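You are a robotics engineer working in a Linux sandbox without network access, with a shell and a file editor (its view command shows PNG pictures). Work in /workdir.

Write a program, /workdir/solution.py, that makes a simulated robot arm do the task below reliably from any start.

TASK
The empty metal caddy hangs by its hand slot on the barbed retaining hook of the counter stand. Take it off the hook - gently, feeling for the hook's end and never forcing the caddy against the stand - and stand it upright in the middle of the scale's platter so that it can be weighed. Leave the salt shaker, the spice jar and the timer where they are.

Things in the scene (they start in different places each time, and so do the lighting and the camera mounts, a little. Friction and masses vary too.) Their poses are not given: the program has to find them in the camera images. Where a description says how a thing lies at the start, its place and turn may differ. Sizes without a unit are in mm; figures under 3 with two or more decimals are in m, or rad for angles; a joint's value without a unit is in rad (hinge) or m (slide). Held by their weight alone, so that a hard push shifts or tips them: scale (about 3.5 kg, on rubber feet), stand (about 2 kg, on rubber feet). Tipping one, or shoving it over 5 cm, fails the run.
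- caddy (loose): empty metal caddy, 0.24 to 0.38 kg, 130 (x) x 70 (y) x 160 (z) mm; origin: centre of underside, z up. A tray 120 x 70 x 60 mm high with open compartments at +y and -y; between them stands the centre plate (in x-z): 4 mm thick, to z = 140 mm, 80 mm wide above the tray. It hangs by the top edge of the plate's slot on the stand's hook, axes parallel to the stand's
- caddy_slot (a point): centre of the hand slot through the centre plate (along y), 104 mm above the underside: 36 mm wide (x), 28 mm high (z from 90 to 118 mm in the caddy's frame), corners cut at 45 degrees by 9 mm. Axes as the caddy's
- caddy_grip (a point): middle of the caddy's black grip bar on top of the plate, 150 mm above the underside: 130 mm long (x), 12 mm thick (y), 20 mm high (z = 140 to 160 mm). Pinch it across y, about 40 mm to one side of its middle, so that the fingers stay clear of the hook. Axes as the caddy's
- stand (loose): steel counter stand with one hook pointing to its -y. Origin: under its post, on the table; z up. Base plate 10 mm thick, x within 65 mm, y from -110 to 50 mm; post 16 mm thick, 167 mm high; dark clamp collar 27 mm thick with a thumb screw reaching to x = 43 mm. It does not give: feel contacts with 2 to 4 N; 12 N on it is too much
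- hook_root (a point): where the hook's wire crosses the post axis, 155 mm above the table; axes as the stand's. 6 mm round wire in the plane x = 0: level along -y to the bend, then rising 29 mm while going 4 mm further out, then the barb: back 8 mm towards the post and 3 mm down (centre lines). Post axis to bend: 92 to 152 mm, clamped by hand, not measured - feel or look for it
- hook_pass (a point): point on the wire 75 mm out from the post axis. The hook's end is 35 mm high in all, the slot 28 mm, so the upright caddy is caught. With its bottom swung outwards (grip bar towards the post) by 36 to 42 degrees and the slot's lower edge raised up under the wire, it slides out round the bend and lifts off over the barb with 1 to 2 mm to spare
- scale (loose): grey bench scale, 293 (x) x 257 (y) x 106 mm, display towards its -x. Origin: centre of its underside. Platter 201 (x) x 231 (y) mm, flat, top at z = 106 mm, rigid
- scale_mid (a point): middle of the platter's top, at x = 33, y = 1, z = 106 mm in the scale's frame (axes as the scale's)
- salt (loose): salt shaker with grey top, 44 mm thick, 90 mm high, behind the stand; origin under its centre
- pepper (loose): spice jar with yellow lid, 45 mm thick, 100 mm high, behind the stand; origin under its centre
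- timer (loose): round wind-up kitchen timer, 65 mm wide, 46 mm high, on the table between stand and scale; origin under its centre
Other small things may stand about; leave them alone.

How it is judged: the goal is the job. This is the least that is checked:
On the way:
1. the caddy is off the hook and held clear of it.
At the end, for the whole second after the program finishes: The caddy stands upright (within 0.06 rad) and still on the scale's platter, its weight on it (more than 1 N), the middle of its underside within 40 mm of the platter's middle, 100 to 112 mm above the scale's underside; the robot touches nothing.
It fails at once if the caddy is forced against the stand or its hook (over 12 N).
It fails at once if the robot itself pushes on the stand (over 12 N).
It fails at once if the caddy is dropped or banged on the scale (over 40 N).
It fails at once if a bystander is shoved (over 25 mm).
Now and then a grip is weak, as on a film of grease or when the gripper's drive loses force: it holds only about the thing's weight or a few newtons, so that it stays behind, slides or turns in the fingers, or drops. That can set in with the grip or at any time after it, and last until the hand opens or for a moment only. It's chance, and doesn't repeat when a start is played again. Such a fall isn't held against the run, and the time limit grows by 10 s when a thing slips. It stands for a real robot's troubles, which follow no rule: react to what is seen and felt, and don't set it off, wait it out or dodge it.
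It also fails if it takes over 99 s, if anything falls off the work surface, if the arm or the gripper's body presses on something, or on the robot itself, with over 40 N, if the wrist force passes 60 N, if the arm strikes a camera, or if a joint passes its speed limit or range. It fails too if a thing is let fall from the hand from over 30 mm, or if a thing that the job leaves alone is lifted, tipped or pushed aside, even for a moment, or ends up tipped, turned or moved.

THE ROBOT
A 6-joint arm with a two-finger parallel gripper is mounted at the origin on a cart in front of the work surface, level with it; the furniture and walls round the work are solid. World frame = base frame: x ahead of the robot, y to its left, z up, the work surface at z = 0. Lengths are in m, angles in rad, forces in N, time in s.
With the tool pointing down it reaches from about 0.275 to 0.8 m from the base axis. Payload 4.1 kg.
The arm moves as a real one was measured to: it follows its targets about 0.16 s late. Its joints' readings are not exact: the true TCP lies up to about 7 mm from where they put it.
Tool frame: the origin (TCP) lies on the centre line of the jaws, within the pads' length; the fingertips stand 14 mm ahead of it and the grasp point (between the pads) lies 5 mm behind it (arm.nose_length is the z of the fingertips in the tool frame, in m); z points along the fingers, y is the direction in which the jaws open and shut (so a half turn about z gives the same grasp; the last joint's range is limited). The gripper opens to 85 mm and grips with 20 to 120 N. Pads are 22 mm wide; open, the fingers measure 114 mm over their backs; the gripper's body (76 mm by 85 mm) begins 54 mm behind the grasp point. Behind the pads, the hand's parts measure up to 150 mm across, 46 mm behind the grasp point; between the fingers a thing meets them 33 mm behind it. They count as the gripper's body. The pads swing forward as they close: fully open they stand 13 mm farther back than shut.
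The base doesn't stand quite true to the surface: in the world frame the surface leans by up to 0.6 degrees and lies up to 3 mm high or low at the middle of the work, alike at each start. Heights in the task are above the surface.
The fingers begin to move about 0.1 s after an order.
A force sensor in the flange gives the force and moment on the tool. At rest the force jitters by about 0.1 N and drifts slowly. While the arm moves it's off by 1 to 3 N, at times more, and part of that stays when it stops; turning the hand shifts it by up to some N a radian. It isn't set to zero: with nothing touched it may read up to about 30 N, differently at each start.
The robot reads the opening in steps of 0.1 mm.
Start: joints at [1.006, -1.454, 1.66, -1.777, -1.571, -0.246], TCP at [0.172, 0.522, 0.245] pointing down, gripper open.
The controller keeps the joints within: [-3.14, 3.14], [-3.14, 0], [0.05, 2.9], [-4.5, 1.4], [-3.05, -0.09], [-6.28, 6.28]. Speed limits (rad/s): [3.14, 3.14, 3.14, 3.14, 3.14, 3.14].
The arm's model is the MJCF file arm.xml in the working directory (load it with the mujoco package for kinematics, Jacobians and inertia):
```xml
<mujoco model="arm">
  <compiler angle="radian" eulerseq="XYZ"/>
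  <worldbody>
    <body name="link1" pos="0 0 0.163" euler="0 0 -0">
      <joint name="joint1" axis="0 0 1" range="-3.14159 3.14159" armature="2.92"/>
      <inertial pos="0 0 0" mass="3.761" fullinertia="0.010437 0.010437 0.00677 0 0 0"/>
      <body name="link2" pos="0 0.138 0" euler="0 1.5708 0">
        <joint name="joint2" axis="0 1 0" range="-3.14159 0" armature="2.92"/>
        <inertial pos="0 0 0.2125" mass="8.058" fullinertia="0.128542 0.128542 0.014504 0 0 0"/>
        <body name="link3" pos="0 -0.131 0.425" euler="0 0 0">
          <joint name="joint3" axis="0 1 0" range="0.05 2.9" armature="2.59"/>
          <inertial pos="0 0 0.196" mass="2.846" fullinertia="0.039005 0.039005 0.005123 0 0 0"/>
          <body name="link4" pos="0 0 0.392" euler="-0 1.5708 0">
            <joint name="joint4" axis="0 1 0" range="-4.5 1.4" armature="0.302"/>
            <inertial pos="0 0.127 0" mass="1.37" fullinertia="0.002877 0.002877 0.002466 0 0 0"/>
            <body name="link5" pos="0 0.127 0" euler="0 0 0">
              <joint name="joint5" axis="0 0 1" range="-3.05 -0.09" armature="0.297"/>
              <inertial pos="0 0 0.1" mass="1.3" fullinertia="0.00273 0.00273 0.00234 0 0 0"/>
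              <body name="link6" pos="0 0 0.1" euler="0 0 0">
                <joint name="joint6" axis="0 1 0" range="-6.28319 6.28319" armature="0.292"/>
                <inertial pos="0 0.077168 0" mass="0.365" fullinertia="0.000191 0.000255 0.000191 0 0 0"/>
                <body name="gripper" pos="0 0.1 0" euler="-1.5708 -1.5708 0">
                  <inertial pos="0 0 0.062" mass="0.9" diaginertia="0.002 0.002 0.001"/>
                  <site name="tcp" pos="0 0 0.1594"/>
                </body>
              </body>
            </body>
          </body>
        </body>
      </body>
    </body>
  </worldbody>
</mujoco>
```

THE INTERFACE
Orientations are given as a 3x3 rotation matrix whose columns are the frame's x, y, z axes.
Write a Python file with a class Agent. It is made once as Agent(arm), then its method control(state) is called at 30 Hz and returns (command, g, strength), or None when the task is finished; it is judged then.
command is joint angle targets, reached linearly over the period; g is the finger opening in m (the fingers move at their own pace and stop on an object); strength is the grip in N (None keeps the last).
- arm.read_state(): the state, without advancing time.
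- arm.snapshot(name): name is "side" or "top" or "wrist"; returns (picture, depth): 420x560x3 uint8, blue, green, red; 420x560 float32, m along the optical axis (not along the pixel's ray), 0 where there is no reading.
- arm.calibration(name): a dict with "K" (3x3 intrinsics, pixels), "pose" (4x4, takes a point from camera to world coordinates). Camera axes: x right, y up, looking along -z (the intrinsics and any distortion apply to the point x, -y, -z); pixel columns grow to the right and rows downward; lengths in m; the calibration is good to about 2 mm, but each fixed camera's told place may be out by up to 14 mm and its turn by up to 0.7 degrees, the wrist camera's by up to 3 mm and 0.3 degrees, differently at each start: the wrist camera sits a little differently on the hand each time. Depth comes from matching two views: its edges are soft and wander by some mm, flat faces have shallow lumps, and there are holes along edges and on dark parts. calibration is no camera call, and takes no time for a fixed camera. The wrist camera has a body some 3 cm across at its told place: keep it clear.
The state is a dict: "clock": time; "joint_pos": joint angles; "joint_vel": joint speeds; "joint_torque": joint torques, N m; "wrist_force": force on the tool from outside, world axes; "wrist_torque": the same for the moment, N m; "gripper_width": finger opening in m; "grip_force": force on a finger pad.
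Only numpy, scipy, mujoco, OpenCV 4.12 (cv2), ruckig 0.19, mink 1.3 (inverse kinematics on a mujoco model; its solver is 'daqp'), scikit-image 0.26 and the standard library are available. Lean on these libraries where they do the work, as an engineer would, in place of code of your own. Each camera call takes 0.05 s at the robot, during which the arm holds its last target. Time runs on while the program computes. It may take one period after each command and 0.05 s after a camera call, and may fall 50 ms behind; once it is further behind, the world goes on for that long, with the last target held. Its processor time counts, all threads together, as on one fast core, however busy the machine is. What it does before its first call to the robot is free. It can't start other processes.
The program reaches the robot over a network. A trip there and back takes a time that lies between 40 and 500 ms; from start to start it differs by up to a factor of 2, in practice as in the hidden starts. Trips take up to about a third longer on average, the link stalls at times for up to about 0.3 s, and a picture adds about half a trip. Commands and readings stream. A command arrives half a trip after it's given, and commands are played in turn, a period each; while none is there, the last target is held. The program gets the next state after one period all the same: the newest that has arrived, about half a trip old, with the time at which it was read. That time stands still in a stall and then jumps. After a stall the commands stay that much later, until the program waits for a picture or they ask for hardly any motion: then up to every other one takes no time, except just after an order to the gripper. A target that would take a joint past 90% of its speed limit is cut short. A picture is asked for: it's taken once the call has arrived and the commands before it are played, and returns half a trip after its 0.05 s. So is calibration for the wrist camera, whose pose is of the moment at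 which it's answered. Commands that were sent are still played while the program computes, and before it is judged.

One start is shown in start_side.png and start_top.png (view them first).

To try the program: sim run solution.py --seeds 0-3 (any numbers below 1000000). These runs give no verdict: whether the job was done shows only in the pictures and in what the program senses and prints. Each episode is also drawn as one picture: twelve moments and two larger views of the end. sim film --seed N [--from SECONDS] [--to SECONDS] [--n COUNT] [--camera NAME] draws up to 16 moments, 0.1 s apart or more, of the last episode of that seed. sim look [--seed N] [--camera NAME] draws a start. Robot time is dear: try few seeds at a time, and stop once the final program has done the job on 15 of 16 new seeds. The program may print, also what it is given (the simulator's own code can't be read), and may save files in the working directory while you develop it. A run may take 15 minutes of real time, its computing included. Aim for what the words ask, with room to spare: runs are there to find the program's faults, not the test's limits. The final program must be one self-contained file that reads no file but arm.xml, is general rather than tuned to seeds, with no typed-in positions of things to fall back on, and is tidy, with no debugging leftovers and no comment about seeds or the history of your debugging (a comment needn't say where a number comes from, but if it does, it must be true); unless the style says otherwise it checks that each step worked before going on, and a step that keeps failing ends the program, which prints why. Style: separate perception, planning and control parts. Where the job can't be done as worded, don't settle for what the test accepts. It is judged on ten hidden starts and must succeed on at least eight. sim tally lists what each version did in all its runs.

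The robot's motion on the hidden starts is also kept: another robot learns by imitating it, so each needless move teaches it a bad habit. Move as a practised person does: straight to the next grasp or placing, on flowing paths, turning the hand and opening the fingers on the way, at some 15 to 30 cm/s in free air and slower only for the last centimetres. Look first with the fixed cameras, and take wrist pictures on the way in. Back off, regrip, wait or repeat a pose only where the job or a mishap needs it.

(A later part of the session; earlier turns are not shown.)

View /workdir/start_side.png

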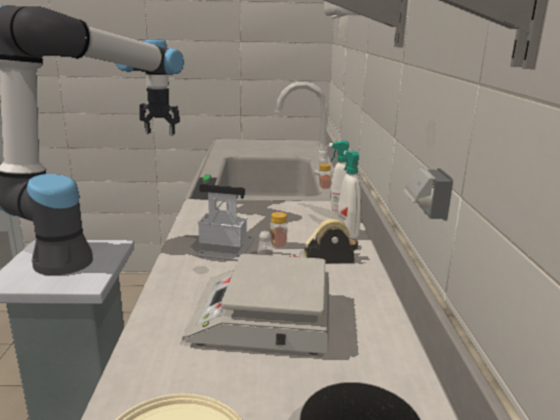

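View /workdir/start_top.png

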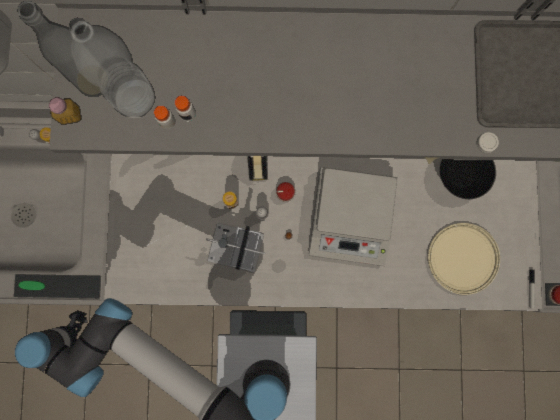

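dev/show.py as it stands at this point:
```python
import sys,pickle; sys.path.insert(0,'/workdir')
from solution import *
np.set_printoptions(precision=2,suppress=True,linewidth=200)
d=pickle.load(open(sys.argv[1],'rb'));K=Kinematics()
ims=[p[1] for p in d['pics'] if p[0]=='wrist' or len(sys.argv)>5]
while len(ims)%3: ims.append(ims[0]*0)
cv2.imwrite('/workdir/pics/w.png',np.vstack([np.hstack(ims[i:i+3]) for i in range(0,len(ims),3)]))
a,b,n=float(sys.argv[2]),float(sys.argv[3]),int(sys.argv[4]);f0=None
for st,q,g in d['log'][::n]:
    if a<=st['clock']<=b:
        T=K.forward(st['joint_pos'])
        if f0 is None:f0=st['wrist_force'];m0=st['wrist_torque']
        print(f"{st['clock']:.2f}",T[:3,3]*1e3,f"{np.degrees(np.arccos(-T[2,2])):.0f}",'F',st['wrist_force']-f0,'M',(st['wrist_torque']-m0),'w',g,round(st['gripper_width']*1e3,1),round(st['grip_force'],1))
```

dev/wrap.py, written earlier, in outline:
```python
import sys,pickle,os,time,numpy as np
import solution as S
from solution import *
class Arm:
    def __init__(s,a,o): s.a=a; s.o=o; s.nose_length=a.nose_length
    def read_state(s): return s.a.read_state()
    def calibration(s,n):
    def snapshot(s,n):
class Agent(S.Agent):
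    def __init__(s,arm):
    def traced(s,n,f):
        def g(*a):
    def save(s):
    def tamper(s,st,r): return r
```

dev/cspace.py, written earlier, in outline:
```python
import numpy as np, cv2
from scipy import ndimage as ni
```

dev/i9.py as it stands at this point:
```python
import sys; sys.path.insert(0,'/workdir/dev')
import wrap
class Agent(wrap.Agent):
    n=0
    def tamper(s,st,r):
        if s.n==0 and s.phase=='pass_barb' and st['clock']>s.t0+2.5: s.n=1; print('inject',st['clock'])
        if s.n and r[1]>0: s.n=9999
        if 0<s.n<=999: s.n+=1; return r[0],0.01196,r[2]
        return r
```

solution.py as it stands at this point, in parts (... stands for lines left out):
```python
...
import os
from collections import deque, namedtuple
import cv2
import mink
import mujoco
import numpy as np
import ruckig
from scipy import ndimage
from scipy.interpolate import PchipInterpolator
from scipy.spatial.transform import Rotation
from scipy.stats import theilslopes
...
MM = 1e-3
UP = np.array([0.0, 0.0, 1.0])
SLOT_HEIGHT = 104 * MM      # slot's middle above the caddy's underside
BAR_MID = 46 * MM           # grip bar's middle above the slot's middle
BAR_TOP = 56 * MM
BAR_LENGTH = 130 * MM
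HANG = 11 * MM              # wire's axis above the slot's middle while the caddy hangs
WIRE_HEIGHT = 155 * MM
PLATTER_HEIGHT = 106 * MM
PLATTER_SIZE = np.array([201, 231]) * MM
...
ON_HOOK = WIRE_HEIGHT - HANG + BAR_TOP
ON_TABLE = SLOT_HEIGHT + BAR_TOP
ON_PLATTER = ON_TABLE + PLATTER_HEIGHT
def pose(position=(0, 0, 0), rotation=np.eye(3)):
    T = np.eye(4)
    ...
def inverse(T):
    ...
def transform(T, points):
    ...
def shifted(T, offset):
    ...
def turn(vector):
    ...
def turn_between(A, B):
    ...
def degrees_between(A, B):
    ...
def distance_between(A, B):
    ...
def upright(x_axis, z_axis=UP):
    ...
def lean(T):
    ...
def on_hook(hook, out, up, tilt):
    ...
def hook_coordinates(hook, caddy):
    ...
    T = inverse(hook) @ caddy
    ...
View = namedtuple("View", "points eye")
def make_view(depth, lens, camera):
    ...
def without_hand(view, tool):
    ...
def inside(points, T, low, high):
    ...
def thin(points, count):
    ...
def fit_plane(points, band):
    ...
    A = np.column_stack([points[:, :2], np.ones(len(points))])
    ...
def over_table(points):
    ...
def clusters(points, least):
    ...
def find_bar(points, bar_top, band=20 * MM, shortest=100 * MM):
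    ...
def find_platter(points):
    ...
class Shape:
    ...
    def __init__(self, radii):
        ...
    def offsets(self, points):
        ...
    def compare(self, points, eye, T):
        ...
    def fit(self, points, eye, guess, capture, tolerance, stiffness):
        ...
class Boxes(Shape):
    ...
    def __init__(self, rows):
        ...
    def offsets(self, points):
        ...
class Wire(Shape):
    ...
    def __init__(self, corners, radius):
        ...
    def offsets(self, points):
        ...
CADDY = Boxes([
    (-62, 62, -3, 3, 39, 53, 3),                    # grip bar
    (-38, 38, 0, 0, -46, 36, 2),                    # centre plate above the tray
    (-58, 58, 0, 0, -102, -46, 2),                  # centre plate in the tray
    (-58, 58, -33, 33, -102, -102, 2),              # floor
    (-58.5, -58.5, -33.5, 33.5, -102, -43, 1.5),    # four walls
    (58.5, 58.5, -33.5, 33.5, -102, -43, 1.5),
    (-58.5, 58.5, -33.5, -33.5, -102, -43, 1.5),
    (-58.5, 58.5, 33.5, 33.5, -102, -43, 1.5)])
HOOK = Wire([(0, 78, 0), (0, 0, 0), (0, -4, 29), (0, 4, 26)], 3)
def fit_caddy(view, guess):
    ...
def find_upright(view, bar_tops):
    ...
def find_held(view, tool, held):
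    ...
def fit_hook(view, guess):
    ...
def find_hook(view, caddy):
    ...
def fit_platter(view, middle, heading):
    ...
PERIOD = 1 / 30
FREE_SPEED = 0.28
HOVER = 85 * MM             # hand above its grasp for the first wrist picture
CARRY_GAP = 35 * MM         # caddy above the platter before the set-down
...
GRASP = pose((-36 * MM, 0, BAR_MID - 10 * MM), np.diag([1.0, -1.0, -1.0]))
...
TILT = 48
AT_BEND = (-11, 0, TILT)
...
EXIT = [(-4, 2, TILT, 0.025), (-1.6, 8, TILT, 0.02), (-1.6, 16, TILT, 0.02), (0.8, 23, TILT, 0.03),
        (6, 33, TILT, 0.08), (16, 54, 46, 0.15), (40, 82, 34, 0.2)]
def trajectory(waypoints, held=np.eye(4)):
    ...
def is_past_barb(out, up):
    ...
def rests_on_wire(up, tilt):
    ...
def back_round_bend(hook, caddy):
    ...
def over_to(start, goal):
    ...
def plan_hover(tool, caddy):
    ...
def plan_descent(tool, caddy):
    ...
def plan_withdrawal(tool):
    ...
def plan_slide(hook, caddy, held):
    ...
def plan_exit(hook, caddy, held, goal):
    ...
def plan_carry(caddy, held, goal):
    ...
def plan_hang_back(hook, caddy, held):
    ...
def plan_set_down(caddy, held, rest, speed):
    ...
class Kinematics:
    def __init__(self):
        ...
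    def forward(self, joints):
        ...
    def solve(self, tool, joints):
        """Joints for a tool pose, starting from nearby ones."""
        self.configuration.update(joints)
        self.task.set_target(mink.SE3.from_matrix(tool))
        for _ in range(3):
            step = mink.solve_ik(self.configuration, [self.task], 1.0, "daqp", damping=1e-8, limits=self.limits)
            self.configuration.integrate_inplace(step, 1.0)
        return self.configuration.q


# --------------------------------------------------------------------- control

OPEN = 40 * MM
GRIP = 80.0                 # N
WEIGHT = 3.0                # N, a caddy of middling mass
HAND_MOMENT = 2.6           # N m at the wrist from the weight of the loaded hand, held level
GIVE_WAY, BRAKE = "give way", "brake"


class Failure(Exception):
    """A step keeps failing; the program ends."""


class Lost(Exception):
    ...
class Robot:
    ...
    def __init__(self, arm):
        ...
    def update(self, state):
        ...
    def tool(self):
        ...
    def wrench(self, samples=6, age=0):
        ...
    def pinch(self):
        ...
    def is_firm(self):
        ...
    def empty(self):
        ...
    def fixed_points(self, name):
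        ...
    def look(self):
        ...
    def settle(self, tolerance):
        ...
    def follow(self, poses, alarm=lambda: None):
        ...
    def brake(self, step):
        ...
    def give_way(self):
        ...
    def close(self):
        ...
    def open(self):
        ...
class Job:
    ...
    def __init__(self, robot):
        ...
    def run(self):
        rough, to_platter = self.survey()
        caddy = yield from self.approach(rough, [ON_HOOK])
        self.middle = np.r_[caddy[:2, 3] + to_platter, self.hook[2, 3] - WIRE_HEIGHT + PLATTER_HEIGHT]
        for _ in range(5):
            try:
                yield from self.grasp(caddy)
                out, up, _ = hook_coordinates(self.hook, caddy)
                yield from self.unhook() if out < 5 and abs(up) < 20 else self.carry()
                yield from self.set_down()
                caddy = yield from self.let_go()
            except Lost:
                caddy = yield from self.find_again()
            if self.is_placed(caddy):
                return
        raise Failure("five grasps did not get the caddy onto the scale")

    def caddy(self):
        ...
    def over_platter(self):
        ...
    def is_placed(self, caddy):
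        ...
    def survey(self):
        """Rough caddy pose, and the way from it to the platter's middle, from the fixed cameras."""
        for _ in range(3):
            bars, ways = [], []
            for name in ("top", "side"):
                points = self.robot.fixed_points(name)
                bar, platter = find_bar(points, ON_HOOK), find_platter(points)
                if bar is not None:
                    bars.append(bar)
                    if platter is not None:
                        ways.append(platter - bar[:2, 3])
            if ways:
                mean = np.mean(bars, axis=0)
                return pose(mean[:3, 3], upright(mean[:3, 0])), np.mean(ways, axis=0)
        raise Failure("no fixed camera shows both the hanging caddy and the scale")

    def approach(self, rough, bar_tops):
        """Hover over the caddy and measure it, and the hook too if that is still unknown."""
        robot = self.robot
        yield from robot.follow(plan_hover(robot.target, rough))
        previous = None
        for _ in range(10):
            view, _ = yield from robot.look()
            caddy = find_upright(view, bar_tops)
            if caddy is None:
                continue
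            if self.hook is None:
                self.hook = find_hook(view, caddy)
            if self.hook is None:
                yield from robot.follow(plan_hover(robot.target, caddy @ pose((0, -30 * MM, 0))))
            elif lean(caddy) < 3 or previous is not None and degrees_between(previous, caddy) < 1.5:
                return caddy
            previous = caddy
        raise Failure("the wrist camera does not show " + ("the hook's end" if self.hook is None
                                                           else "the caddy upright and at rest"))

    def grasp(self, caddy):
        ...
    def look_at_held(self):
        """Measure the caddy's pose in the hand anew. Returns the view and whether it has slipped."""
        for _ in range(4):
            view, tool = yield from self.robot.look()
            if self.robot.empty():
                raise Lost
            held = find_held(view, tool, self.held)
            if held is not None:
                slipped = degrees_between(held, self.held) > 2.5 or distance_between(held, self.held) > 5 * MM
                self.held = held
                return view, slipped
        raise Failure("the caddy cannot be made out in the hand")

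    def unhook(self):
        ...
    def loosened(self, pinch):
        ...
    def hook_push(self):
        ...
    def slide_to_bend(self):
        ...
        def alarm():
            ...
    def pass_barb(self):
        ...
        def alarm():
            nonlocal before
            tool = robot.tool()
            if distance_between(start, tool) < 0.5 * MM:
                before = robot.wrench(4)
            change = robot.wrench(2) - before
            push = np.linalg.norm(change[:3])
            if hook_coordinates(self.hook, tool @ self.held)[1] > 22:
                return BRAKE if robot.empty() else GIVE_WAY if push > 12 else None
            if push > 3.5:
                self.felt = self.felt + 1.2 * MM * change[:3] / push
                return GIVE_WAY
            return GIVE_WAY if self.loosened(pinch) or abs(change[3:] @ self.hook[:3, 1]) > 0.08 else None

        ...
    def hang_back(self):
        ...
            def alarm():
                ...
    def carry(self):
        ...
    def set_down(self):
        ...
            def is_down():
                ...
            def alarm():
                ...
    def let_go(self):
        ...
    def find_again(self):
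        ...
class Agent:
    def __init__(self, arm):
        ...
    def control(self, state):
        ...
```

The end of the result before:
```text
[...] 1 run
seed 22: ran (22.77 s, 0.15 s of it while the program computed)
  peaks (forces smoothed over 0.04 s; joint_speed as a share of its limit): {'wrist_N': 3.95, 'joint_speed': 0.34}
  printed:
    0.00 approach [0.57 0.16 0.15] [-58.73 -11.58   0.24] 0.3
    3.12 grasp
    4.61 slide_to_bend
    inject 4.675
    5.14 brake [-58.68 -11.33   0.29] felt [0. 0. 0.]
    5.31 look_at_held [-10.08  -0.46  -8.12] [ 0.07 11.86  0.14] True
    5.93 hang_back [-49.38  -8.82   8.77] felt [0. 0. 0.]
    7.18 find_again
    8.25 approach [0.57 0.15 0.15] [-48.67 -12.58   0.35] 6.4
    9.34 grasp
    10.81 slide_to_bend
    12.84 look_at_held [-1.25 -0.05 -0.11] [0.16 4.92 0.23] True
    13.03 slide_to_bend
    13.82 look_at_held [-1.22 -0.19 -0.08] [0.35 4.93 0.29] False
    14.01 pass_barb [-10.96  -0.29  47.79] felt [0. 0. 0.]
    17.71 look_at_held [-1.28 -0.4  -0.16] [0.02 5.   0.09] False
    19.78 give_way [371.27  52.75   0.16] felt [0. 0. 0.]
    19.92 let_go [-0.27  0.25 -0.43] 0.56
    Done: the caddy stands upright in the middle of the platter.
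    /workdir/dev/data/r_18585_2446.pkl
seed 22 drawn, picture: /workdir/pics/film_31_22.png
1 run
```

```bash
cd /workdir/dev; python show.py data/r_18518_2425.pkl 5.3 6.3 1; python show.py data/r_18518_2425.pkl 9.5 11 3
```

View /workdir/pics/w.png

```text
5.31 [389.5  217.47 187.87] 35 F [0. 0. 0.] M [0. 0. 0.] w 0.0 10.9 78.7
5.35 [389.33 216.44 187.28] 37 F [ 0.25 -0.48  1.21] M [ 0.05 -0.    0.01] w 0.0 10.9 78.7
5.38 [389.22 215.81 186.93] 38 F [ 0.04 -0.22  1.87] M [0.11 0.   0.02] w 0.0 10.9 78.7
5.41 [389.08 214.96 186.43] 39 F [-0.69  1.1   1.82] M [ 0.15 -0.    0.01] w 0.0 10.9 78.7
5.44 [388.93 214.11 185.94] 40 F [-0.59  1.62  2.71] M [0.22 0.03 0.03] w 0.0 10.9 78.7
5.47 [388.8  213.29 185.44] 41 F [-0.01  1.33  0.85] M [ 0.22 -0.02 -0.02] w 0.0 10.9 78.7
5.51 [388.68 212.5  184.96] 42 F [-0.66  1.27  0.78] M [ 0.28 -0.   -0.01] w 0.0 10.9 78.7
5.54 [388.57 211.77 184.5 ] 43 F [-0.33  1.3   0.88] M [ 0.33 -0.01 -0.02] w 0.0 10.9 78.7
5.58 [388.45 210.96 183.98] 45 F [-0.3  1.   1.5] M [ 0.39  0.01 -0.01] w 0.0 10.9 78.7
5.62 [388.38 210.4  183.63] 45 F [-0.43  0.67  0.85] M [ 0.4  -0.02 -0.01] w 0.0 10.9 78.7
5.64 [388.34 210.05 183.41] 46 F [-0.38  0.62  0.82] M [ 0.42 -0.01  0.02] w 0.0 10.9 78.7
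5.67 [388.3  209.65 183.16] 47 F [-0.55  1.2   0.63] M [ 0.43 -0.03  0.01] w 0.0 10.9 78.7
5.85 [388.25 208.73 182.72] 48 F [-0.1  -0.43  1.25] M [ 0.35 -0.05  0.07] w 0.0 11.2 58.7
5.89 [388.27 208.66 182.73] 48 F [0.2  0.24 0.91] M [ 0.51 -0.09  0.12] w 0.0 11.6 23.6
5.92 [388.27 208.65 182.73] 48 F [-0.65 -0.84 -0.77] M [ 0.73  0.1  -0.17] w 0.0 10.8 81.3
5.96 [388.18 208.6  182.69] 48 F [ 0.12 -0.46  1.51] M [ 0.4  -0.34  0.38] w 0.0 10.8 81.9
5.98 [388.26 208.59 182.73] 48 F [-0.85 -0.38  1.17] M [ 0.47  0.09 -0.08] w 0.0 10.8 81.9
6.17 [388.19 208.71 182.58] 48 F [-0.74 -0.16  1.39] M [ 0.5  -0.01  0.05] w 0.0 10.8 81.9
6.20 [388.17 208.74 182.56] 48 F [-1.03 -0.51  1.1 ] M [ 0.49 -0.03  0.05] w 0.0 10.8 81.9
6.23 [388.17 208.75 182.55] 48 F [-0.77 -0.69  1.42] M [ 0.49 -0.01  0.05] w 0.0 10.8 81.9
6.28 [388.16 208.76 182.54] 48 F [-0.92 -0.72  1.51] M [ 0.46 -0.02  0.05] w 0.0 10.8 81.9
6.30 [388.17 208.77 182.54] 48 F [-1.08 -0.45  1.11] M [ 0.49 -0.03  0.05] w 0.0 10.8 81.9
9.55 [380.91 109.47 299.37] 24 F [0. 0. 0.] M [0. 0. 0.] w 0.01196 10.8 81.8
9.65 [384.23  88.42 305.16] 21 F [ 1.16  0.47 -0.48] M [-0.17  0.02 -0.02] w 0.01196 10.8 81.8
9.75 [389.09  65.22 308.7 ] 17 F [-1.12  0.16 -0.87] M [-0.28  0.06  0.02] w 0.01196 12.0 7.4
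9.86 [395.92  37.92 310.25] 14 F [ 0.34  0.19 -2.11] M [-0.43  0.04 -0.  ] w 0.01196 12.0 6.6
9.96 [403.47  10.98 309.91] 11 F [ 0.96 -1.74 -3.04] M [-0.67 -0.07  0.01] w 0.01196 12.0 3.9
10.06 [411.94 -17.28 308.2 ] 8 F [ 0.41  0.35 -1.84] M [-0.82 -0.08 -0.01] w 0.01196 12.0 2.9
10.15 [420.2  -44.02 305.86] 6 F [-0.22 -1.46 -1.31] M [-0.97 -0.09 -0.04] w 0.01196 12.0 2.0
10.25 [429.41 -73.64 302.89] 4 F [-1.11 -1.7   0.19] M [-1.04 -0.01 -0.04] w 0.01196 12.0 1.5
10.36 [ 439.22 -105.65  299.9 ] 4 F [-0.51  0.59  2.5 ] M [-1.17 -0.05 -0.04] w 0.01196 12.0 0.6
10.45 [ 446.93 -132.05  298.14] 3 F [ 0.19 -0.28  1.77] M [-1.2  -0.09 -0.03] w 0.01196 12.0 0.0
10.56 [ 455.06 -161.76  296.9 ] 3 F [ 0.99 -1.04  1.19] M [-1.22 -0.08 -0.05] w 0.01196 12.0 0.0
10.65 [ 461.43 -185.69  295.94] 3 F [0.1 0.4 2.9] M [-1.21 -0.07 -0.05] w 0.01196 12.0 0.0
10.75 [ 467.98 -210.61  294.63] 3 F [-0.03  0.08  2.42] M [-1.2  -0.08 -0.04] w 0.01196 12.0 0.0
10.85 [ 474.18 -234.3   292.98] 3 F [0.12 0.01 1.39] M [-1.19 -0.07 -0.05] w 0.01196 12.0 0.0
10.95 [ 479.97 -256.52  291.09] 3 F [-0.5  -0.68  1.79] M [-1.24 -0.1  -0.03] w 0.01196 12.0 0.0
```

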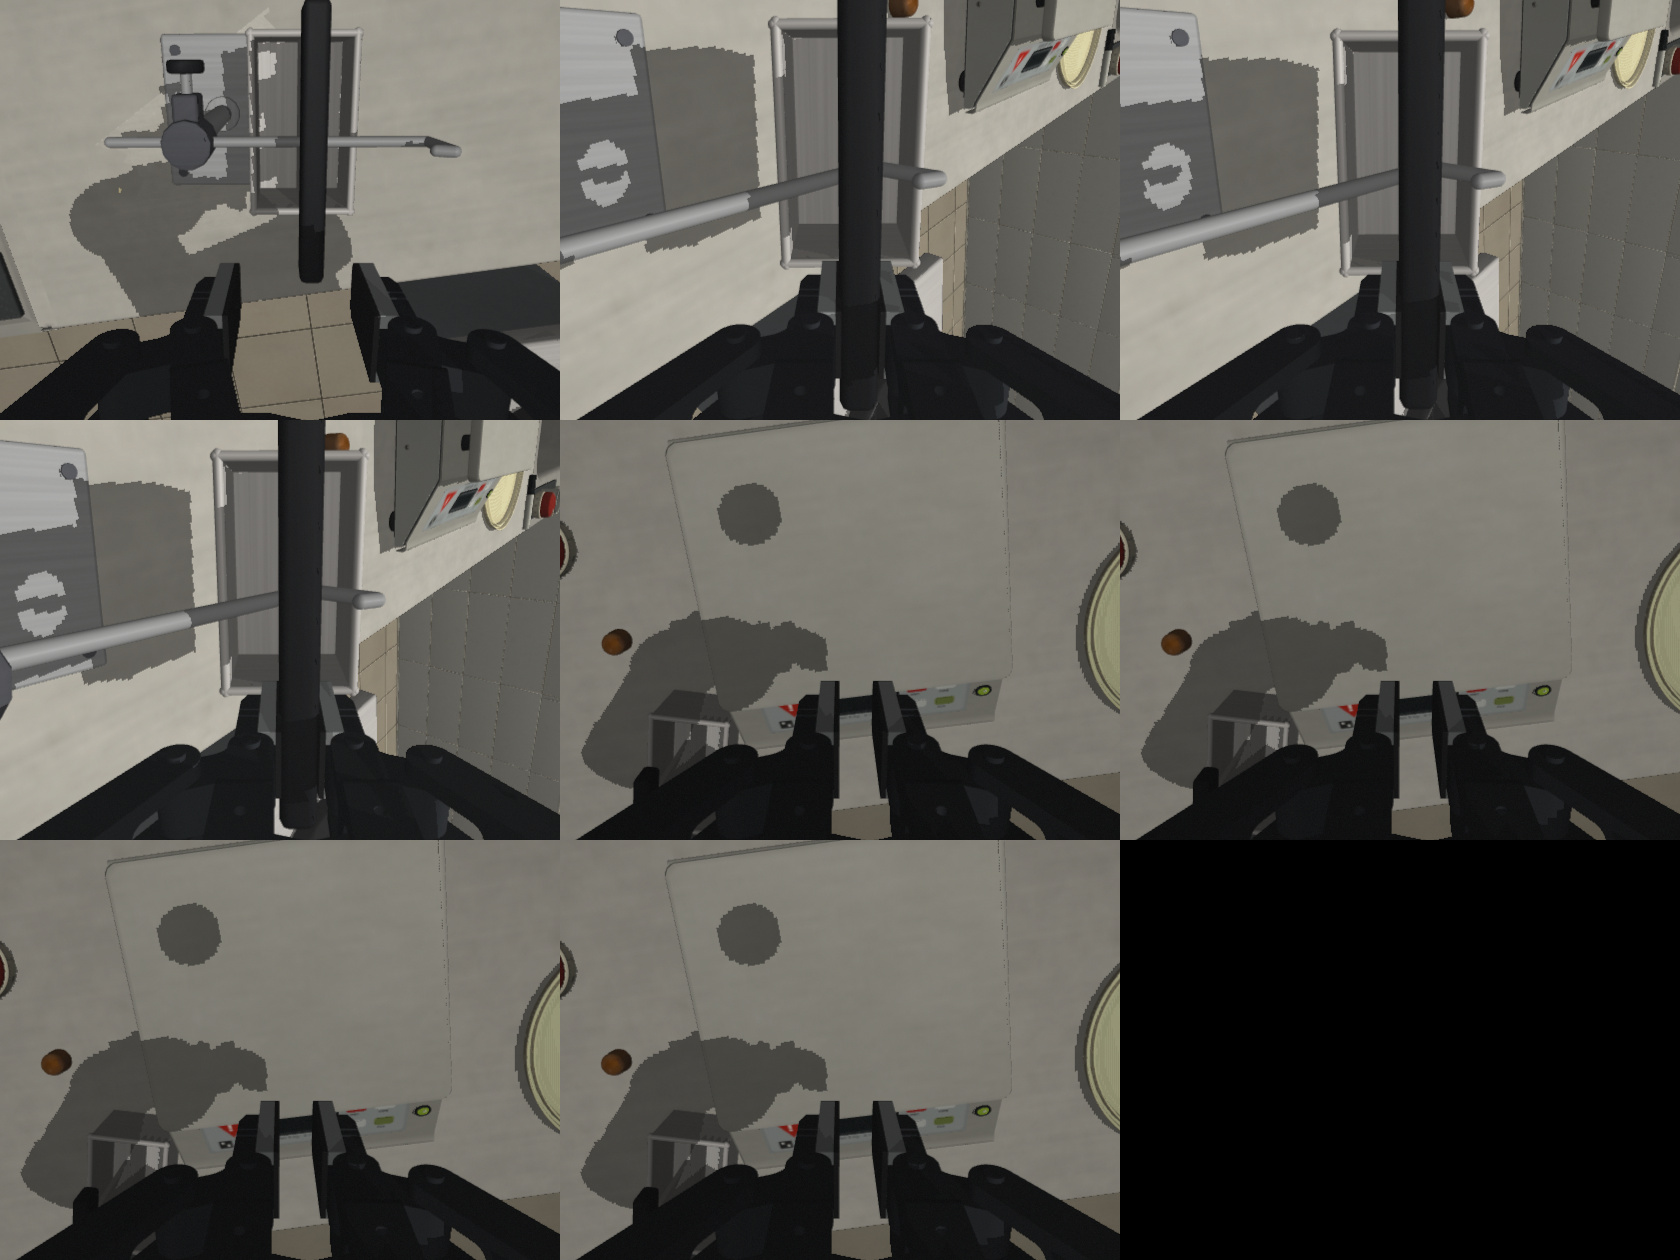

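```bash
cd /workdir; python - <<'E'
s=open('solution.py').read()
s=s.replace('''                return view, slipped
        raise Failure''','''                return view, slipped
            if self.robot.pinch() < 0.5:
                raise Lost
        raise Failure''')
open('solution.py','w').write(s)
E
sed -i 's/if s.n and r\[1\]>0: s.n=9999/if s.n and (r[1]>0 or st["grip_force"]<0.1): s.n=9999/' dev/i9.py; sim run dev/i9.py --seeds 21-21
```

```text
seed 21: ran (13.51 s, 0.06 s of it while the program computed)
  peaks (forces smoothed over 0.04 s; joint_speed as a share of its limit): {'wrist_N': 4.11, 'joint_speed': 0.33}
  printed:
    0.00 approach [0.43 0.23 0.15] [-64.8  -11.18  -0.17] 0.2
    2.37 grasp
    3.86 slide_to_bend
    5.72 look_at_held [ 0.21 -0.17 -0.72] [0.35 0.25 0.36] False
    5.87 pass_barb [-8.84 -0.89 47.36] felt [0. 0. 0.]
    inject 8.3917
    9.47 brake [347.73  98.74   0.02] felt [0. 0. 0.]
    10.07 find_again
    Stopped: the caddy has fallen and does not stand upright anywhere in view.
    /workdir/dev/data/r_18673_2513.pkl
seed 21 drawn, picture: /workdir/pics/film_32_21.png
1 run
```

View /workdir/pics/film_32_21.png

View /workdir/pics/film_30_21.png

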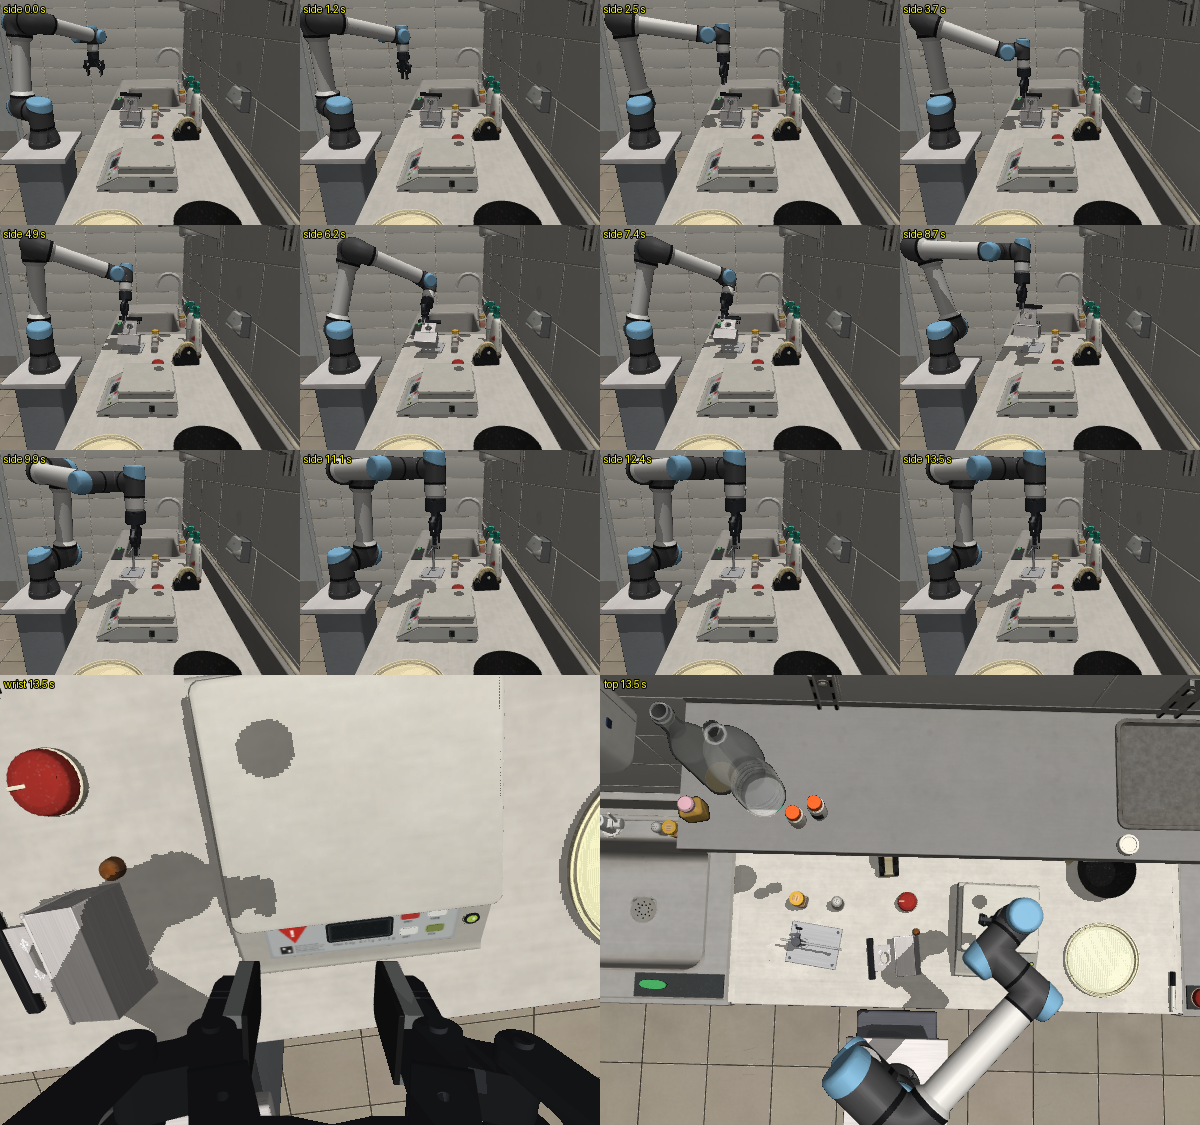

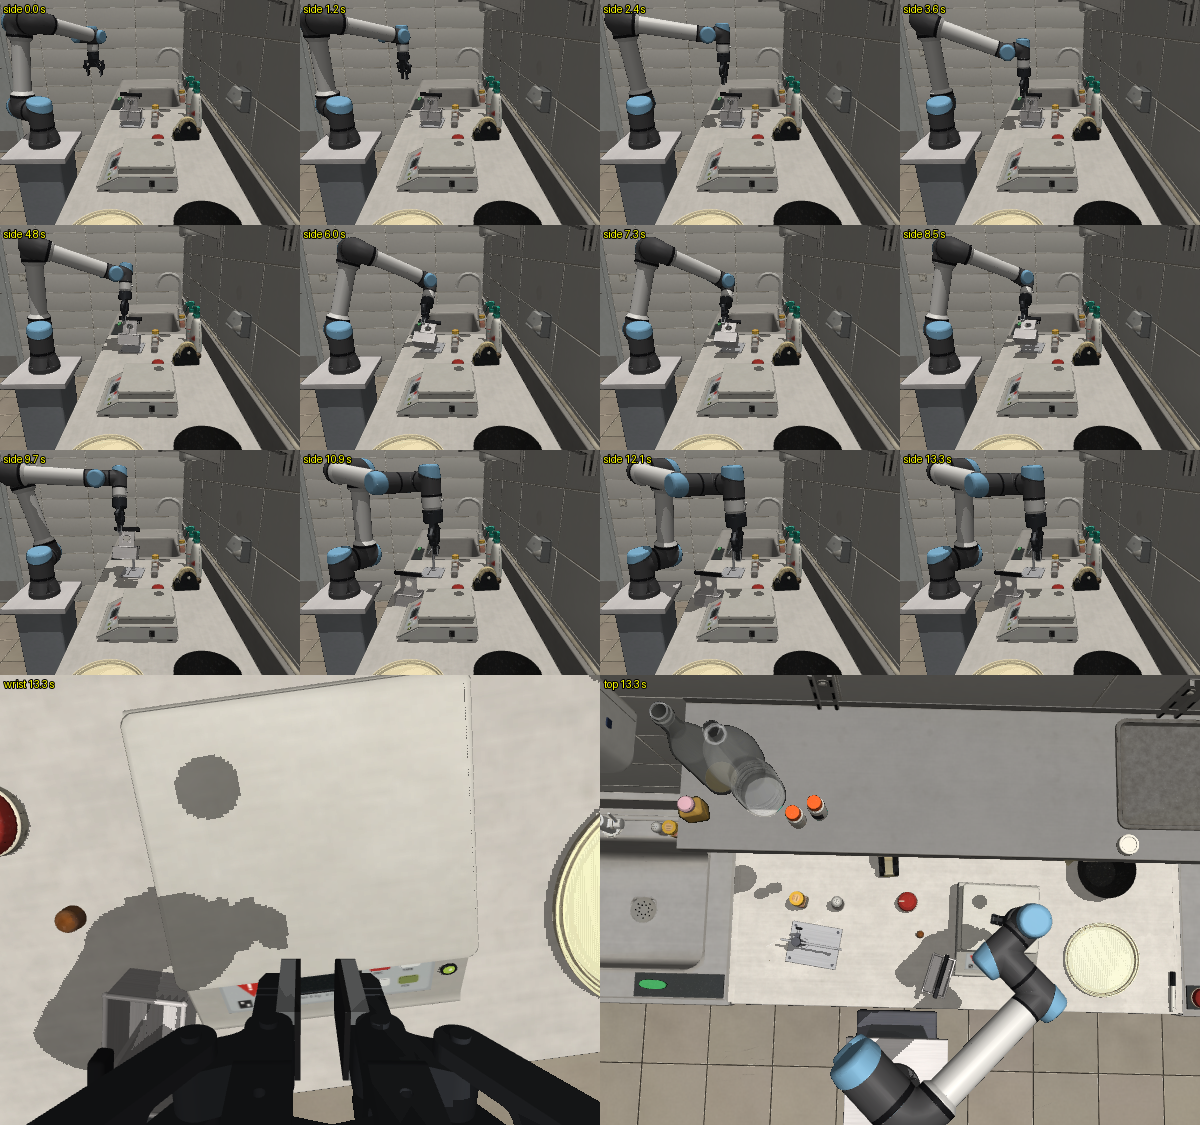

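```bash
cd /workdir; cat > dev/i11.py <<'E'
import sys; sys.path.insert(0,'/workdir/dev')
import wrap
from wrap import *
class Agent(wrap.Agent):
    def __init__(s,arm):
        super().__init__(arm); j=s.job; r=s.robot; real=j.set_down
        def fake():
            j.set_down=real; home=r.target
            hi=pose((.35,.03,j.caddy()[2,3]),turn([0,0,-.7])); lo=hi.copy(); lo[2,3]=j.middle[2]-PLATTER_HEIGHT+SLOT_HEIGHT+.005
            yield from r.follow(trajectory([(j.caddy(),.28),(hi,.2),(lo,.15)],j.held)); yield from r.settle(.002); yield from r.open()
            yield from r.follow(trajectory([(r.target,.2),(hi@GRASP,.2),(home,.28)]))
            r.opening=0
            while not r.empty(): yield
            raise Lost
        j.set_down=fake
E
sim run dev/i11.py --seeds 21-21
```

```text
seed 21: ran (29.45 s, 0.05 s of it while the program computed)
  peaks (forces smoothed over 0.04 s; joint_speed as a share of its limit): {'wrist_N': 4.11, 'joint_speed': 0.33}
  printed:
    0.00 approach [0.43 0.23 0.15] [-64.8  -11.18  -0.17] 0.2
    2.37 grasp
    3.79 slide_to_bend
    5.67 look_at_held [ 0.11 -0.04 -0.68] [0.25 0.24 0.31] False
    5.81 pass_barb [-8.82 -0.93 47.47] felt [0. 0. 0.]
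    16.22 find_again
    17.19 approach [0.35 0.03 0.11] [147.09 -52.96  -0.08] 0.6
    19.61 grasp
    21.07 carry
    24.48 look_at_held [ 0.42 -0.17 -0.49] [-0.21  0.31  0.04] False
    26.56 give_way [447.12  55.51   0.18] felt [0. 0. 0.]
    26.69 let_go [-0.24 -0.23  0.99] 0.46
    Done: the caddy stands upright in the middle of the platter.
    /workdir/dev/data/r_18766_2558.pkl
seed 21 drawn, picture: /workdir/pics/film_33_21.png
1 run
```

```bash
cd /workdir; python - <<'E'
s=open('solution.py').read()
s=s.replace('''                self.held = held
                return view, slipped
''','''                if slipped:
                    print(f"The caddy has slipped in the hand by {distance_between(held, self.held) / MM:.0f} mm"
                          f" and {degrees_between(held, self.held):.0f} degrees.")
                self.held = held
                return view, slipped
''')
s=s.replace('''            except Lost:
''','''            except Lost:
                print("The caddy is not held well; finding it again.")
''')
s=s.replace('''            if push > 3.5:
''','''            if push > 3.5:
                print("The caddy touched the hook; shifting the path away from it.")
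''')
a=s.index("        for _ in range(3):\n            view, _ = yield from robot.look()\n            rough"); b=s.index("class Agent")
s=s[:a]+'''        for _ in range(3):
            view, _ = yield from robot.look()
            rough = find_upright(view, bar_tops)
            if rough is None:
                rough = self.search_from_afar(bar_tops)
            if rough is not None:
                return (yield from self.approach(rough, bar_tops))
        raise Failure("the caddy has fallen and does not stand upright anywhere in view")

    def search_from_afar(self, bar_tops):
        for name in ("top", "side"):
            points = self.robot.fixed_points(name)
            for top in bar_tops:
                rough = find_bar(points, top)
                if rough is not None:
                    return rough
        return None


'''+s[b:]
s=s.replace('''        raise Failure("the wrist camera does not show " + ("the hook's end" if self.hook is None
                                                           else "the caddy upright and at rest"))
''','''        missing = "the caddy on its hook" if self.hook is None else "the caddy upright and at rest"
        raise Failure(f"the wrist camera does not show {missing}")
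''')
open('solution.py','w').write(s)
E
cd dev; python - <<'E'
import sys,pickle,glob; sys.path.insert(0,'/workdir')
from solution import *
import cspace
np.set_printoptions(precision=1,suppress=True,linewidth=200)
K=Kinematics();H=np.eye(4)
P=plan_exit(H,on_hook(H,*AT_BEND),H,pose((0,-.3,.09)));print('exit clearance',min(cspace.clr(np.array(u),np.array(w),np.radians(t)) for u,w,t in (hook_coordinates(H,p) for p in P)))
seen=set()
for f in sorted(glob.glob('data/r_*')):
    d=pickle.load(open(f,'rb'));r=[]
    for n,_,dep,_ in d['pics'][:2]:
        c=d['cal'][n];p=over_table(make_view(dep,c['K'],c['pose']).points);b,m=find_bar(p,ON_HOOK),find_platter(p)
        r.append(None if b is None or m is None else (m-b[:2,3])*1e3)
    k=str(np.round([x for x in r if x is not None][0],-1))
    if k not in seen: seen.add(k);print(r)
q0=np.array([1.006,-1.454,1.66,-1.777,-1.571,-.246]);worst=[]
for x in(.37,.62):
 for y in(.0,.3):
  for yaw in(-.7,0,.7):
    h=pose((x,y,.155),turn([0,0,yaw]));c=on_hook(h,-60,-11,0);held=inverse(GRASP);T=plan_hover(K.forward(q0),c);T+=plan_descent(T[-1],c);T+=plan_slide(h,c,held)
    T+=plan_exit(h,T[-1]@held,held,pose((.66 if x<.5 else .42,-.4,.245),h[:3,:3]));q=q0;Q=[];e=0
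    for t in T: q=K.solve(t,q);Q.append(q);e=max(e,distance_between(K.forward(q),t))
    Q=np.array(Q);print(x,y,yaw,'err',round(e*1e3,3),'vmax',np.abs(np.diff(Q,axis=0)).max().round(3)*30,'q3',Q[:,2].max().round(2),'q5',Q[:,4].min().round(2),Q[:,4].max().round(2),'tcp v',round(np.linalg.norm(np.diff([t[:3,3] for t in T],axis=0),axis=1).max()*30,2),'z',round(max(t[2,3] for t in T),3))
E
awk 'length>120' ../solution.py; wc -l ../solution.py
```

```text
exit clearance 3.6871853341359806
[array([  -0.5, -527.4]), array([  -0.7, -531.6])]
[array([  13.1, -275.1]), array([  19.4, -272.9])]
[array([ -62.5, -450.6]), array([ -57.3, -453.6])]
[array([-101.9, -540.4]), array([-100.6, -543.6])]
[array([   9.9, -460.8]), array([  19.8, -465.4])]
[array([ 133.8, -414. ]), array([ 133.6, -411. ])]
[array([  -8.4, -652.6]), array([ -10.9, -659.6])]
[array([  51.1, -677.3]), array([  57. , -684.3])]
[array([  28.3, -485.7]), array([  30.7, -486.9])]
[array([ 101.8, -527.8]), None]
[array([  48.2, -459.8]), array([  57.8, -458.5])]
[array([  47.4, -607.5]), array([  47.2, -612.3])]
[array([ 108.4, -352.4]), array([ 114.9, -353. ])]
[array([  59.3, -544.3]), array([  64. , -537.4])]
[array([  60.6, -440. ]), None]
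[array([  66.8, -593.8]), array([  62.6, -593. ])]
[array([ 124.3, -549.3]), array([ 124.6, -549.1])]
[array([ -62. , -483.7]), array([ -57.1, -483. ])]
[array([  88.8, -387.8]), array([  91.4, -388. ])]
[array([  12.9, -432. ]), array([  18.9, -434.5])]
0.37 0.0 -0.7 err 0.0 vmax 1.23 q3 2.17 q5 -2.11 -1.57 tcp v 0.34 z 0.293
0.37 0.0 0 err 0.0 vmax 1.65 q3 2.26 q5 -2.38 -1.57 tcp v 0.32 z 0.305
0.37 0.0 0.7 err 0.0 vmax 1.92 q3 2.7 q5 -2.23 -1.57 tcp v 0.31 z 0.307
0.37 0.3 -0.7 err 0.0 vmax 1.41 q3 1.84 q5 -1.78 -1.57 tcp v 0.34 z 0.308
0.37 0.3 0 err 0.0 vmax 1.1099999999999999 q3 1.94 q5 -2.13 -1.57 tcp v 0.31 z 0.322
0.37 0.3 0.7 err 0.0 vmax 1.26 q3 2.05 q5 -2.4 -1.57 tcp v 0.31 z 0.322
0.62 0.0 -0.7 err 0.0 vmax 1.2 q3 1.79 q5 -2.13 -1.57 tcp v 0.31 z 0.304
0.62 0.0 0 err 0.0 vmax 1.23 q3 1.83 q5 -2.4 -1.57 tcp v 0.32 z 0.303
0.62 0.0 0.7 err 0.0 vmax 2.13 q3 2.15 q5 -2.2 -1.57 tcp v 0.34 z 0.295
0.62 0.3 -0.7 err 24.092 vmax 8.549999999999999 q3 1.74 q5 -1.9 -1.57 tcp v 0.31 z 0.32
0.62 0.3 0 err 0.0 vmax 1.0799999999999998 q3 1.72 q5 -2.26 -1.57 tcp v 0.31 z 0.321
0.62 0.3 0.7 err 0.0 vmax 1.3499999999999999 q3 1.67 q5 -2.4 -1.57 tcp v 0.33 z 0.311
900 ../solution.py
```

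```bash
cd /workdir/dev; grep -nE "^(def|class) |^    def " ../solution.py | awk -F'[ (:]+' '{print $3}' | sort | uniq -d; python - <<'E'
import sys,pickle,glob; sys.path.insert(0,'/workdir')
from solution import *
np.set_printoptions(precision=3,suppress=True,linewidth=200)
K=Kinematics()
for f in sorted(glob.glob('data/r_*'))[:22]:
    d=pickle.load(open(f,'rb'));out=[]
    for n,_,dep,_ in d['pics'][:2]:
        c=d['cal'][n];p=over_table(make_view(dep,c['K'],c['pose']).points);b,m=find_bar(p,ON_HOOK),find_platter(p)
        big=max(clusters(p[np.abs(p[:,2]-PLATTER_HEIGHT)<6*MM],500),key=len)
        out.append((n,np.sort(cv2.minAreaRect(big[:,:2].astype(np.float32))[1])))
        for q in clusters(p[(p[:,2]>.18)&(p[:,2]<.212)],25):
            if q[:,0].mean()<.68 and 0<q[:,1].mean()<.4:
                ax=np.linalg.eigh(np.cov(q[:,:2].T))[1][:,::-1];lo,hi=np.percentile(q[:,:2]@ax,[1,99],axis=0);out.append((len(q),hi-lo,b is not None))
    print(*[str(o).replace('array','').replace(', dtype=float32','') for o in out])
q0=np.array([1.006,-1.454,1.66,-1.777,-1.571,-.246])
for px,py in((.61,.36),(.58,.33)):
  for yaw in(-.65,-.4):
    h=pose((px,py,.155),turn([0,0,yaw]))@pose((0,-.092,0));c=on_hook(h,-30,-11,0);held=inverse(GRASP);T=plan_hover(K.forward(q0),c);T+=plan_descent(T[-1],c);T+=plan_slide(h,c,held)
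    T+=plan_exit(h,T[-1]@held,held,pose((.5,-.4,.245),h[:3,:3]));q=q0;Q=[];e=0
    for t in T: q=K.solve(t,q);Q.append(q);e=max(e,distance_between(K.forward(q),t))
    Q=np.array(Q);print(px,py,yaw,'err',round(e*1e3,3),'vmax',np.abs(np.diff(Q,axis=0)).max().round(3)*30,'q3min',Q[:,2].min().round(2))
E
```

```text
__init__
offsets
('top', ([0.198, 0.225])) (92, ([0.116, 0.009]), True) ('side', ([0.198, 0.234])) (150, ([0.115, 0.03 ]), True)
('top', ([0.2 , 0.23])) (84, ([0.115, 0.009]), True) ('side', ([0.196, 0.238])) (204, ([0.121, 0.035]), True)
('top', ([0.197, 0.227])) (58, ([0.116, 0.007]), True) ('side', ([0.196, 0.235])) (179, ([0.115, 0.031]), True)
('top', ([0.198, 0.227])) (87, ([0.118, 0.008]), True) ('side', ([0.195, 0.233])) (198, ([0.118, 0.043]), True)
('top', ([0.196, 0.229])) (77, ([0.115, 0.007]), True) ('side', ([0.199, 0.237])) (182, ([0.127, 0.026]), True)
('top', ([0.202, 0.229])) (73, ([0.117, 0.006]), True) ('side', ([0.196, 0.234])) (164, ([0.11 , 0.035]), True)
('top', ([0.197, 0.228])) (116, ([0.114, 0.01 ]), True) ('side', ([0.197, 0.233])) (135, ([0.118, 0.036]), True)
('top', ([0.2  , 0.225])) (112, ([0.111, 0.01 ]), True) ('side', ([0.197, 0.231])) (146, ([0.127, 0.033]), True)
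('top', ([0.194, 0.224])) (91, ([0.112, 0.01 ]), True) ('side', ([0.197, 0.235])) (173, ([0.117, 0.028]), True)
('top', ([0.196, 0.228])) (97, ([0.117, 0.009]), True) ('side', ([0.197, 0.23 ])) (139, ([0.087, 0.029]), False)
('top', ([0.185, 0.228])) (89, ([0.114, 0.01 ]), True) ('side', ([0.197, 0.235])) (132, ([0.112, 0.027]), True)
('top', ([0.197, 0.226])) (99, ([0.113, 0.011]), True) ('side', ([0.197, 0.233])) (183, ([0.115, 0.029]), True)
('top', ([0.201, 0.226])) (74, ([0.114, 0.007]), True) ('side', ([0.196, 0.234])) (149, ([0.12 , 0.025]), True)
('top', ([0.193, 0.225])) (105, ([0.119, 0.009]), True) ('side', ([0.197, 0.236])) (147, ([0.109, 0.026]), True)
('top', ([0.199, 0.23 ])) (90, ([0.108, 0.008]), True) ('side', ([0.196, 0.238])) (128, ([0.083, 0.015]), False)
('top', ([0.201, 0.23 ])) (124, ([0.114, 0.012]), True) ('side', ([0.198, 0.232])) (162, ([0.115, 0.026]), True)
('top', ([0.194, 0.224])) (104, ([0.115, 0.011]), True) ('side', ([0.197, 0.23 ])) (150, ([0.111, 0.024]), True)
('top', ([0.196, 0.228])) (123, ([0.118, 0.011]), True) ('side', ([0.198, 0.236])) (109, ([0.121, 0.021]), True)
('top', ([0.197, 0.226])) (58, ([0.114, 0.01 ]), True) ('side', ([0.197, 0.236])) (145, ([0.119, 0.028]), True)
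('top', ([0.194, 0.224])) (104, ([0.115, 0.011]), True) ('side', ([0.197, 0.23 ])) (150, ([0.111, 0.024]), True)
('top', ([0.196, 0.228])) (123, ([0.118, 0.011]), True) ('side', ([0.198, 0.236])) (109, ([0.121, 0.021]), True)
('top', ([0.185, 0.228])) (89, ([0.114, 0.01 ]), True) ('side', ([0.197, 0.235])) (132, ([0.112, 0.027]), True)
0.61 0.36 -0.65 err 0.0 vmax 1.8599999999999999 q3min 0.52
0.61 0.36 -0.4 err 0.0 vmax 1.47 q3min 0.73
0.58 0.33 -0.65 err 0.0 vmax 1.44 q3min 0.82
0.58 0.33 -0.4 err 0.0 vmax 1.2899999999999998 q3min 0.97
```

```bash
cd /workdir; python - <<'E'
s=open('solution.py').read()
s=s.replace('''        for _ in range(3):
            bars, ways = [], []''','''        for shortest in (100 * MM, 85 * MM, 70 * MM):    # the dark bar can have gaps in the depth picture
            bars, ways = [], []''').replace("find_bar(points, ON_HOOK), find_platter","find_bar(points, ON_HOOK, shortest=shortest), find_platter")
open('solution.py','w').write(s)
E
sim run solution.py --seeds 100-107
```

```text
seed 100: ran (15.39 s, 0.05 s of it while the program computed)
  peaks (forces smoothed over 0.04 s; joint_speed as a share of its limit): {'wrist_N': 4.51, 'joint_speed': 0.38}
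  printed:
    Done: the caddy stands upright in the middle of the platter.
seed 101: ran (15.68 s, 0.05 s of it while the program computed)
  peaks (forces smoothed over 0.04 s; joint_speed as a share of its limit): {'wrist_N': 4.5, 'joint_speed': 0.32}
  printed:
    Done: the caddy stands upright in the middle of the platter.
seed 102: ran (15.47 s, 0.05 s of it while the program computed)
  peaks (forces smoothed over 0.04 s; joint_speed as a share of its limit): {'wrist_N': 4.21, 'joint_speed': 0.33}
  printed:
    Done: the caddy stands upright in the middle of the platter.
seed 103: ran (15.03 s)
  peaks (forces smoothed over 0.04 s; joint_speed as a share of its limit): {'wrist_N': 3.94, 'joint_speed': 0.31}
  printed:
    Done: the caddy stands upright in the middle of the platter.
seed 104: ran (15.37 s, 0.06 s of it while the program computed)
  peaks (forces smoothed over 0.04 s; joint_speed as a share of its limit): {'wrist_N': 4.15, 'joint_speed': 0.28}
  printed:
    Done: the caddy stands upright in the middle of the platter.
seed 105: ran (15.87 s, 0.06 s of it while the program computed)
  peaks (forces smoothed over 0.04 s; joint_speed as a share of its limit): {'wrist_N': 10.48, 'joint_speed': 0.3}
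  printed:
    Done: the caddy stands upright in the middle of the platter.
seed 106: ran (17.22 s, 0.12 s of it while the program computed)
  peaks (forces smoothed over 0.04 s; joint_speed as a share of its limit): {'wrist_N': 4.38, 'joint_speed': 0.36}
  printed:
    The caddy has slipped in the hand by 4 mm and 4 degrees.
    Done: the caddy stands upright in the middle of the platter.
seed 107: ran (15.23 s, 0.07 s of it while the program computed)
  peaks (forces smoothed over 0.04 s; joint_speed as a share of its limit): {'wrist_N': 4.62, 'joint_speed': 0.32}
  printed:
    Done: the caddy stands upright in the middle of the platter.
seed 100 drawn, picture: /workdir/pics/film_41_100.png
seed 101 drawn, picture: /workdir/pics/film_41_101.png
seed 102 drawn, picture: /workdir/pics/film_41_102.png
seed 103 drawn, picture: /workdir/pics/film_41_103.png
seed 104 drawn, picture: /workdir/pics/film_41_104.png
seed 105 drawn, picture: /workdir/pics/film_41_105.png
seed 106 drawn, picture: /workdir/pics/film_41_106.png
seed 107 drawn, picture: /workdir/pics/film_41_107.png
8 run
```

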